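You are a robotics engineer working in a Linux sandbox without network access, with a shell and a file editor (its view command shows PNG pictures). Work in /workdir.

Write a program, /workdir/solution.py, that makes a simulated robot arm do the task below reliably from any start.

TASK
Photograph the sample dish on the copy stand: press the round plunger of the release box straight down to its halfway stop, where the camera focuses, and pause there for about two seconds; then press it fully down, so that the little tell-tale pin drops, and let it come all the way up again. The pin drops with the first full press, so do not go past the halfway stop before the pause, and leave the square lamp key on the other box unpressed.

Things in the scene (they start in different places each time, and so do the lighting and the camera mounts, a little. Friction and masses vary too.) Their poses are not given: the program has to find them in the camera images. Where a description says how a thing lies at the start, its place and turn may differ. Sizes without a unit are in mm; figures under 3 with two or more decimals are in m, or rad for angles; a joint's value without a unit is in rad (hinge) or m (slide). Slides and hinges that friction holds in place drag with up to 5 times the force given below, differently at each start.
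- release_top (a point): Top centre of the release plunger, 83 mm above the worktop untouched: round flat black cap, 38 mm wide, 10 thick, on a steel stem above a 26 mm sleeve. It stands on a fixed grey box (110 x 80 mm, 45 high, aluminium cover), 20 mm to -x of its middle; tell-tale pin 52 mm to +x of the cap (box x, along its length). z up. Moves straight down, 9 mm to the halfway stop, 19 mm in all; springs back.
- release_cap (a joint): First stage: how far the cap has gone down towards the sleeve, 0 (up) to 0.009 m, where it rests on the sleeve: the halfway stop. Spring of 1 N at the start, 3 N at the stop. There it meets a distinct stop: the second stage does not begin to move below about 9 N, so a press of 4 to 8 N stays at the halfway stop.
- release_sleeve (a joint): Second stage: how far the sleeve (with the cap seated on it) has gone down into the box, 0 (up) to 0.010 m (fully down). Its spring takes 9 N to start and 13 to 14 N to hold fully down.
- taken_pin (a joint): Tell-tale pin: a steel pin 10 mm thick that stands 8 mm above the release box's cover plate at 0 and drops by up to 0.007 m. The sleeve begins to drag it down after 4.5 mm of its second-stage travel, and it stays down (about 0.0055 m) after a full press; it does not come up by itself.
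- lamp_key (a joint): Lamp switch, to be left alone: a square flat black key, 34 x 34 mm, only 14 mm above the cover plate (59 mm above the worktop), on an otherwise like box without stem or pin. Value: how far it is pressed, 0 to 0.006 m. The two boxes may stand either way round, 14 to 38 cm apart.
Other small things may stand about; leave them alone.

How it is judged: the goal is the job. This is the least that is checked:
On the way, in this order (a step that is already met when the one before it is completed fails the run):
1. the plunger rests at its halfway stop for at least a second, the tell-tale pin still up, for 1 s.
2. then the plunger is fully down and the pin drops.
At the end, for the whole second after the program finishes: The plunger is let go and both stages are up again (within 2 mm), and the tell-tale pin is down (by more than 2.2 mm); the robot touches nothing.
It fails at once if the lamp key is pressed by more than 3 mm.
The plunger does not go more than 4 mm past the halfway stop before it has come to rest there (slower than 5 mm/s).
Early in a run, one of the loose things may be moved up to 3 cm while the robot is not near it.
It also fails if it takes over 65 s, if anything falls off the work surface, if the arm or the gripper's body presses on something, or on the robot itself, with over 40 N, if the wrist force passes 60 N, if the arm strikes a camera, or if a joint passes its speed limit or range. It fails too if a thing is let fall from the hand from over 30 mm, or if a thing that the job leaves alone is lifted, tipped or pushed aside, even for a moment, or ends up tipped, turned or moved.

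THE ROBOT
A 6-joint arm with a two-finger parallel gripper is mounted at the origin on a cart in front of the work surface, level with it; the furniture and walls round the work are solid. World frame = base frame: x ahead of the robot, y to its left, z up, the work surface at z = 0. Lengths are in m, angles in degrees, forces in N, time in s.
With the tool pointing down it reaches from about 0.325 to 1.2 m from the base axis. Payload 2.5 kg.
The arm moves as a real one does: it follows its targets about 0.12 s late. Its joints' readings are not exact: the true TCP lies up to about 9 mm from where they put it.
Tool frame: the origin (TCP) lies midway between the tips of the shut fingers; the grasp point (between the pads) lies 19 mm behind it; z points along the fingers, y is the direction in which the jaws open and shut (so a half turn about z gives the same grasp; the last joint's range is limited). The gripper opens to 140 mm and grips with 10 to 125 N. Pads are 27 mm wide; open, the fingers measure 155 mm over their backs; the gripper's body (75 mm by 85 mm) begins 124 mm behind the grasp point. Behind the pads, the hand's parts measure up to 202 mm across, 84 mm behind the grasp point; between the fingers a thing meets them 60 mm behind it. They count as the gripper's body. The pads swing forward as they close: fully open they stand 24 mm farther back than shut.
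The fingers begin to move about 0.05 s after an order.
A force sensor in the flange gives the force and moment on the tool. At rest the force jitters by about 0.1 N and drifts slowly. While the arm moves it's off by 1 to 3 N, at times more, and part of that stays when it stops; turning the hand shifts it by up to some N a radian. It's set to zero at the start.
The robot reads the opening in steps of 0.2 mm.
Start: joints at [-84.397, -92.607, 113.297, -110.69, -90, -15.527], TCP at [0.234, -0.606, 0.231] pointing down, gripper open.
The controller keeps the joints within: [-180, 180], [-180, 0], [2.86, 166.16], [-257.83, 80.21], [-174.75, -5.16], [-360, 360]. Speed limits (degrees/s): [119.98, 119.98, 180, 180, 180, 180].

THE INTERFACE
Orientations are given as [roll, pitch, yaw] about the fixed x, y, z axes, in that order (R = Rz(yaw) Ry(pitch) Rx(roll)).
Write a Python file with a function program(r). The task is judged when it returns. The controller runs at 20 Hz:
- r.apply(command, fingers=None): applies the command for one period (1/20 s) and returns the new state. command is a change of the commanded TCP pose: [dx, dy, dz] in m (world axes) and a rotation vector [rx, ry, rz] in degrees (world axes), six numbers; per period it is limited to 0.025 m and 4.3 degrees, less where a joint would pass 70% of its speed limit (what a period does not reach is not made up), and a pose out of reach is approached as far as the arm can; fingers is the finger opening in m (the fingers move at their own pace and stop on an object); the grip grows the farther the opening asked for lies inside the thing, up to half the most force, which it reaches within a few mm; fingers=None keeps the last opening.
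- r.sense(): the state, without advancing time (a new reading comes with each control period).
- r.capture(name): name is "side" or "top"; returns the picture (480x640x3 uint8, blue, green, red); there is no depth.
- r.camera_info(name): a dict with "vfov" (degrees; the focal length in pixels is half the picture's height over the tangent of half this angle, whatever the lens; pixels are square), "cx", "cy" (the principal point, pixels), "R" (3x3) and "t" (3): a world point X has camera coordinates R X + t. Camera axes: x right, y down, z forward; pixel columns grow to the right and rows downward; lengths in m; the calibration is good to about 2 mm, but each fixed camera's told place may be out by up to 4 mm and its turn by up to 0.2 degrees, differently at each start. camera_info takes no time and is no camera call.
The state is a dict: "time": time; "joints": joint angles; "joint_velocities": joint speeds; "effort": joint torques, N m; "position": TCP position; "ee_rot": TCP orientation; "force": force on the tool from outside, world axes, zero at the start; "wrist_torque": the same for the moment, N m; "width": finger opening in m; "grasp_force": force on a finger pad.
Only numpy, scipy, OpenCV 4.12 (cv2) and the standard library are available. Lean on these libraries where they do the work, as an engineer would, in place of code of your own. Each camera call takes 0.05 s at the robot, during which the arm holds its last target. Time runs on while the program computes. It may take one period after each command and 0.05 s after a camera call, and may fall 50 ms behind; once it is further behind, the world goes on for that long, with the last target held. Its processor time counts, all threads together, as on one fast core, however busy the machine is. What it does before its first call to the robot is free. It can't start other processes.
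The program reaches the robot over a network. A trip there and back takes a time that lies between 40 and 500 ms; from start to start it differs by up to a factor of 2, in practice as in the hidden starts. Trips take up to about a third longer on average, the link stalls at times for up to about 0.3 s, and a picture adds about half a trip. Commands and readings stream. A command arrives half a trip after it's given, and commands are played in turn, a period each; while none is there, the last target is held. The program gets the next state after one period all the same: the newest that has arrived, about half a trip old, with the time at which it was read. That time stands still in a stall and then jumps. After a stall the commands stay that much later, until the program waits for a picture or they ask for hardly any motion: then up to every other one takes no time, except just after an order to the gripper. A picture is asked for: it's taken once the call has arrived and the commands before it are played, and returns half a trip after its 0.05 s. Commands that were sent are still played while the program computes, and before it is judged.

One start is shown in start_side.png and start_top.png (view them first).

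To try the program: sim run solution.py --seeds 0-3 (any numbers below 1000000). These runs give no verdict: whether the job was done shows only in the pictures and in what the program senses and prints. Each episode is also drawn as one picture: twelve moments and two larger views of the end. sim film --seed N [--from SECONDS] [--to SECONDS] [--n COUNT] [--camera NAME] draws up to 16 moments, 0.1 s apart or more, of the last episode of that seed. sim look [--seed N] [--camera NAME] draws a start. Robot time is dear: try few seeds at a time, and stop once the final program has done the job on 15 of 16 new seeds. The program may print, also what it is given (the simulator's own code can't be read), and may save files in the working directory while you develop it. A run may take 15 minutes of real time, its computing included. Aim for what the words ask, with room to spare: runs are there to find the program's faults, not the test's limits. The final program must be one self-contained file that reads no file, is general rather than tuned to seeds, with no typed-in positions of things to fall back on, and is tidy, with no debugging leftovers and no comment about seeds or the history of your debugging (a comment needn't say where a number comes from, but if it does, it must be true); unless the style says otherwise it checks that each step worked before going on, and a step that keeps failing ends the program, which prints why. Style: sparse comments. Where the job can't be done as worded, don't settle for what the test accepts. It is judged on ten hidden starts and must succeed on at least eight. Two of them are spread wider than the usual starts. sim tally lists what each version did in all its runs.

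View /workdir/start_side.png

View /workdir/start_top.png

```bash
cd /workdir; ls -la; sim --help; sim run --help; sim look --help; sim film --help; nproc
```

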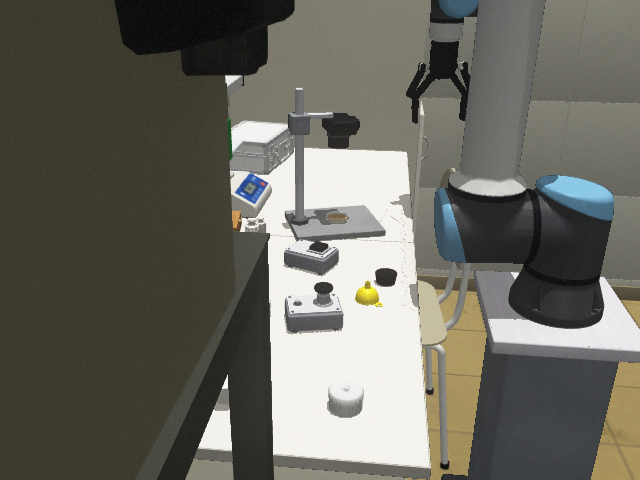

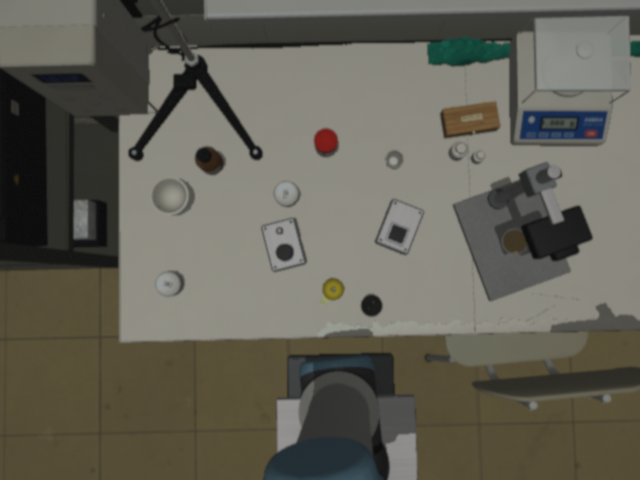

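```text
total 736
drwxr-xr-x  3 agent agent   4096 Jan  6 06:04 .
drwxr-xr-x 23 root  root    4096 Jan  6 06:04 ..
drwxr-xr-x  2 agent agent   4096 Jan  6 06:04 pics
-rw-r--r--  1 agent agent 455432 Jan  1  1970 start_side.png
-rw-r--r--  1 agent agent 278845 Jan  1  1970 start_top.png
usage: sim [-h] {run,look,film,tally} ...

positional arguments:
  {run,look,film,tally}

options:
  -h, --help            show this help message and exit
usage: sim run [-h] [--seeds SEEDS] [--film] program

positional arguments:
  program

options:
  -h, --help     show this help message and exit
  --seeds SEEDS
  --film
usage: sim look [-h] [--seed SEED] [--camera CAMERA]

options:
  -h, --help       show this help message and exit
  --seed SEED
  --camera CAMERA
usage: sim film [-h] [--seed SEED] [--from START] [--to STOP] [--n N]
                [--camera CAMERA]

options:
  -h, --help       show this help message and exit
  --seed SEED
  --from START
  --to STOP
  --n N
  --camera CAMERA
4
```

```bash
cd /workdir; mkdir -p d; for s in 0 1; do sim look --seed $s; done; sim look --seed 2 --camera top; ls pics; python3 -c "import cv2,scipy,matplotlib;print(1)"
```

```text
picture: /workdir/pics/look_1.png
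picture: /workdir/pics/look_2.png
picture: /workdir/pics/look_3.png
look_1.png
look_2.png
look_3.png
Traceback (most recent call last):
  File "<string>", line 1, in <module>
    import cv2,scipy,matplotlib;print(1)
    ^^^^^^^^^^^^^^^^^^^^^^^^^^^
ModuleNotFoundError: No module named 'matplotlib'
```

View /workdir/pics/look_1.png

View /workdir/pics/look_2.png

View /workdir/pics/look_3.png

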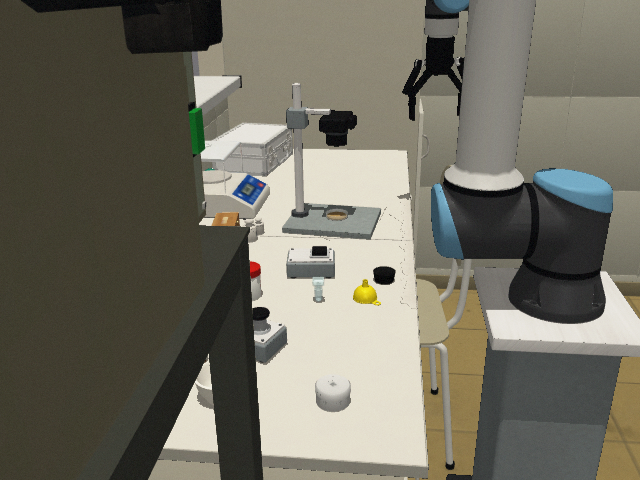

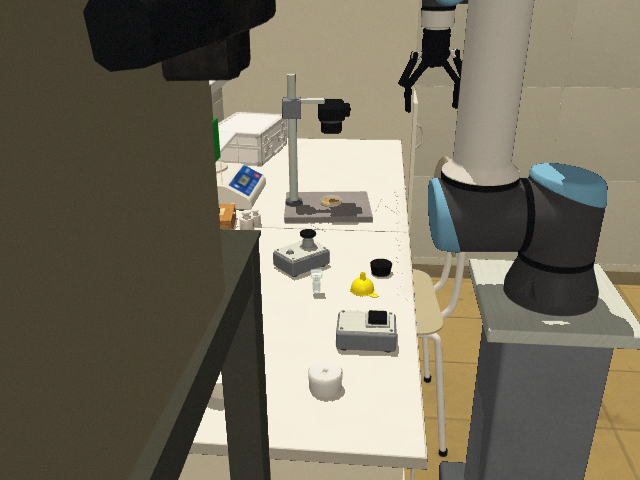

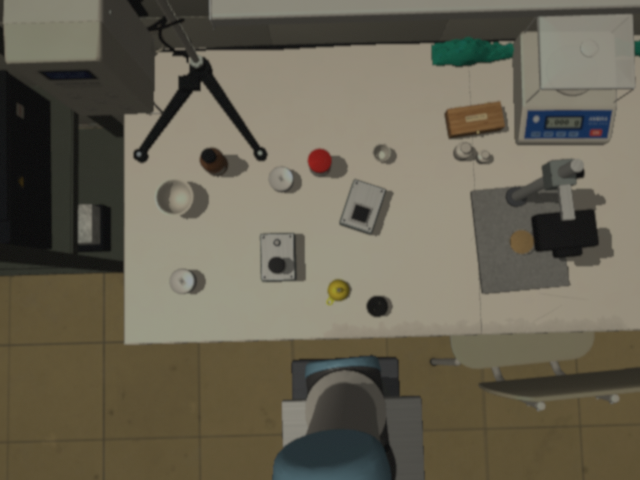

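```bash
cd /workdir; cat > grab.py <<'E'
import numpy as np, cv2, pickle, time
def program(r):
    s=r.sense(); 
    d={n:(r.capture(n),r.camera_info(n)) for n in('top','side')}
    print(s); print({n:d[n][1] for n in d}); print(r.sense()['time'])
    import glob
    pickle.dump(d,open('/workdir/d/g%d.pkl'%time.time_ns(),'wb'))
E
sim run grab.py --seeds 0-3; ls d; for s in $(seq 10 49); do sim look --seed $s --camera top >/dev/null; done; ls pics
```

```text
seed 0: ran (2.28 s)
  peaks (forces smoothed over 0.04 s; joint_speed as a share of its limit): {'wrist_N': 0.03, 'joint_speed': 0.0}
  printed:
    {'time': 0.0, 'joints': array([ -84.39813193,  -92.60796633,  113.2994386 , -110.68915939,
            -90.00027055,  -15.53092   ]), 'joint_velocities': array([ 0.03424158, -0.00811557,  0.00524258, -0.04380463,  0.06531114,
           -0.02559732]), 'effort': array([ 2.40189067e-02, -4.03241404e+01, -4.46132756e+01, -4.28981310e+00,
           -1.56965239e-02,  1.17540510e-02]), 'position': array([ 0.23430004, -0.60628558,  0.23118961]), 'ee_rot': array([-1.79999641e+02,  2.30086925e-03, -6.88672119e+01]), 'force': array([0., 0., 0.]), 'wrist_torque': array([-6.85702980e-05, -9.64806000e-04,  5.83621183e-04]), 'grasp_force': 0.0, 'width': 0.13992000000000002}
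    {'top': {'vfov': 42.529922169718766, 'cx': 328.53571762905204, 'cy': 240.04351359676767, 'R': array([[ 0.004096  , -0.9999899 ,  0.00184953],
           [-0.99612046, -0.00424272, -0.08789788],
           [ 0.08790484, -0.00148233, -0.99612777]]), 't': array([0.05296856, 0.53342575, 1.36802998])}, 'side': {'vfov': 41.30355315869722, 'cx': 312.48964381620294, 'cy': 250.41607120967976, 'R': array([[-0.99306877, -0.11670113, -0.01397385],
           [-0.03490726,  0.40637146, -0.91304092],
           [ 0.11223148, -0.90622463, -0.40762852]]), 't': array([0.50955136, 0.10004997, 1.34151717])}}
    0.825
seed 1: ran (2.43 s)
  peaks (forces smoothed over 0.04 s; joint_speed as a share of its limit): {'wrist_N': 0.03, 'joint_speed': 0.0}
  printed:
    {'time': 0.0, 'joints': array([ -84.39637497,  -92.60635616,  113.29698835, -110.69090825,
            -89.99977423,  -15.52627273]), 'joint_velocities': array([ 0.00924299,  0.00950669,  0.01057435, -0.03026385,  0.13487441,
            0.00594516]), 'effort': array([ 3.03994689e-02, -4.03627237e+01, -4.45987130e+01, -4.28544351e+00,
            1.68174013e-02,  2.73846835e-02]), 'position': array([ 0.2343253 , -0.60631437,  0.23120365]), 'ee_rot': array([-1.79999856e+02, -3.26415493e-04, -6.88701022e+01]), 'force': array([0., 0., 0.]), 'wrist_torque': array([0.01118265, 0.00745467, 0.00421375]), 'grasp_force': 0.0, 'width': 0.13992000000000002}
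    {'top': {'vfov': 42.529922169718766, 'cx': 328.53571762905204, 'cy': 240.04351359676767, 'R': array([[-0.01935773, -0.99979047,  0.00665491],
           [-0.99781475,  0.01889805, -0.06331344],
           [ 0.06317441, -0.00786597, -0.9979715 ]]), 't': array([0.04444025, 0.50042241, 1.37803354])}, 'side': {'vfov': 41.30355315869722, 'cx': 312.48964381620294, 'cy': 250.41607120967976, 'R': array([[-0.99482755, -0.10125207, -0.00813399],
           [-0.03581858,  0.42460263, -0.90467101],
           [ 0.09505352, -0.8997003 , -0.4260331 ]]), 't': array([0.50549101, 0.09166238, 1.36430015])}}
    0.9667
seed 2: ran (2.35 s)
  peaks (forces smoothed over 0.04 s; joint_speed as a share of its limit): {'wrist_N': 0.03, 'joint_speed': 0.0}
  printed:
    {'time': 0.0, 'joints': array([ -84.3940101 ,  -92.60629602,  113.29811836, -110.68932323,
            -90.00168576,  -15.52486318]), 'joint_velocities': array([ 0.00473496, -0.01306356,  0.0644325 , -0.01571631,  0.11735807,
           -0.05217861]), 'effort': array([ 2.41246074e-02, -4.03886597e+01, -4.46144255e+01, -4.29039966e+00,
           -1.30266945e-02, -2.12099588e-02]), 'position': array([ 0.23433631, -0.60628497,  0.23118677]), 'ee_rot': array([ 1.79999045e+02,  2.85913794e-03, -6.88691469e+01]), 'force': array([0., 0., 0.]), 'wrist_torque': array([-0.00017167,  0.00162459,  0.0012251 ]), 'grasp_force': 0.0, 'width': 0.13992000000000002}
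    {'top': {'vfov': 42.529922169718766, 'cx': 328.53571762905204, 'cy': 240.04351359676767, 'R': array([[-0.02905491, -0.99956617, -0.00482515],
           [-0.99604244,  0.02935744, -0.08389034],
           [ 0.0839956 ,  0.00236863, -0.99646331]]), 't': array([0.05769779, 0.51516213, 1.39469748])}, 'side': {'vfov': 41.30355315869722, 'cx': 312.48964381620294, 'cy': 250.41607120967976, 'R': array([[-0.99311307, -0.11510327, -0.02185543],
           [-0.02891524,  0.42157277, -0.90633344],
           [ 0.1135356 , -0.89945964, -0.42199767]]), 't': array([0.53484297, 0.09193756, 1.3459577 ])}}
    0.8833
seed 3: ran (2.54 s)
  peaks (forces smoothed over 0.04 s; joint_speed as a share of its limit): {'wrist_N': 0.03, 'joint_speed': 0.0}
  printed:
    {'time': 0.0, 'joints': array([ -84.39571414,  -92.60661215,  113.29636352, -110.6895229 ,
            -89.99740954,  -15.5271985 ]), 'joint_velocities': array([-0.0012184 ,  0.02119619,  0.04540031, -0.00852028,  0.08831223,
           -0.04368932]), 'effort': array([-5.01766460e-04, -4.04322349e+01, -4.46210542e+01, -4.25738955e+00,
            8.57874267e-04, -4.23479314e-03]), 'position': array([ 0.23434682, -0.60630742,  0.23121068]), 'ee_rot': array([-1.79997443e+02, -4.73322226e-04, -6.88685157e+01]), 'force': array([0., 0., 0.]), 'wrist_torque': array([-0.00880348,  0.00137887,  0.00671111]), 'grasp_force': 0.0, 'width': 0.13992000000000002}
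    {'top': {'vfov': 42.529922169718766, 'cx': 328.53571762905204, 'cy': 240.04351359676767, 'R': array([[-0.01257376, -0.9999105 , -0.00457095],
           [-0.99740165,  0.01286624, -0.07088306],
           [ 0.07093553,  0.00366781, -0.99747416]]), 't': array([0.05041601, 0.5128265 , 1.39554297])}, 'side': {'vfov': 41.30355315869722, 'cx': 312.48964381620294, 'cy': 250.41607120967976, 'R': array([[-0.98888362, -0.14658024,  0.02496815],
           [-0.08513308,  0.42047215, -0.90330257],
           [ 0.1219079 , -0.89538673, -0.42827685]]), 't': array([0.51846761, 0.10890731, 1.3400735 ])}}
    1.05
4 run
g1799215551127980946.pkl
g1799215551137481332.pkl
g1799215551293413529.pkl
g1799215553341110492.pkl
look_1.png
look_10.png
look_11.png
look_12.png
look_13.png
look_14.png
look_15.png
look_16.png
look_17.png
look_18.png
look_19.png
look_2.png
look_20.png
look_21.png
look_22.png
look_23.png
look_24.png
look_25.png
look_26.png
look_27.png
look_28.png
look_29.png
look_3.png
look_30.png
look_31.png
look_32.png
look_33.png
look_34.png
look_35.png
look_36.png
look_37.png
look_38.png
look_39.png
look_4.png
look_40.png
look_41.png
look_42.png
look_43.png
look_5.png
look_6.png
look_7.png
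look_8.png
look_9.png
```

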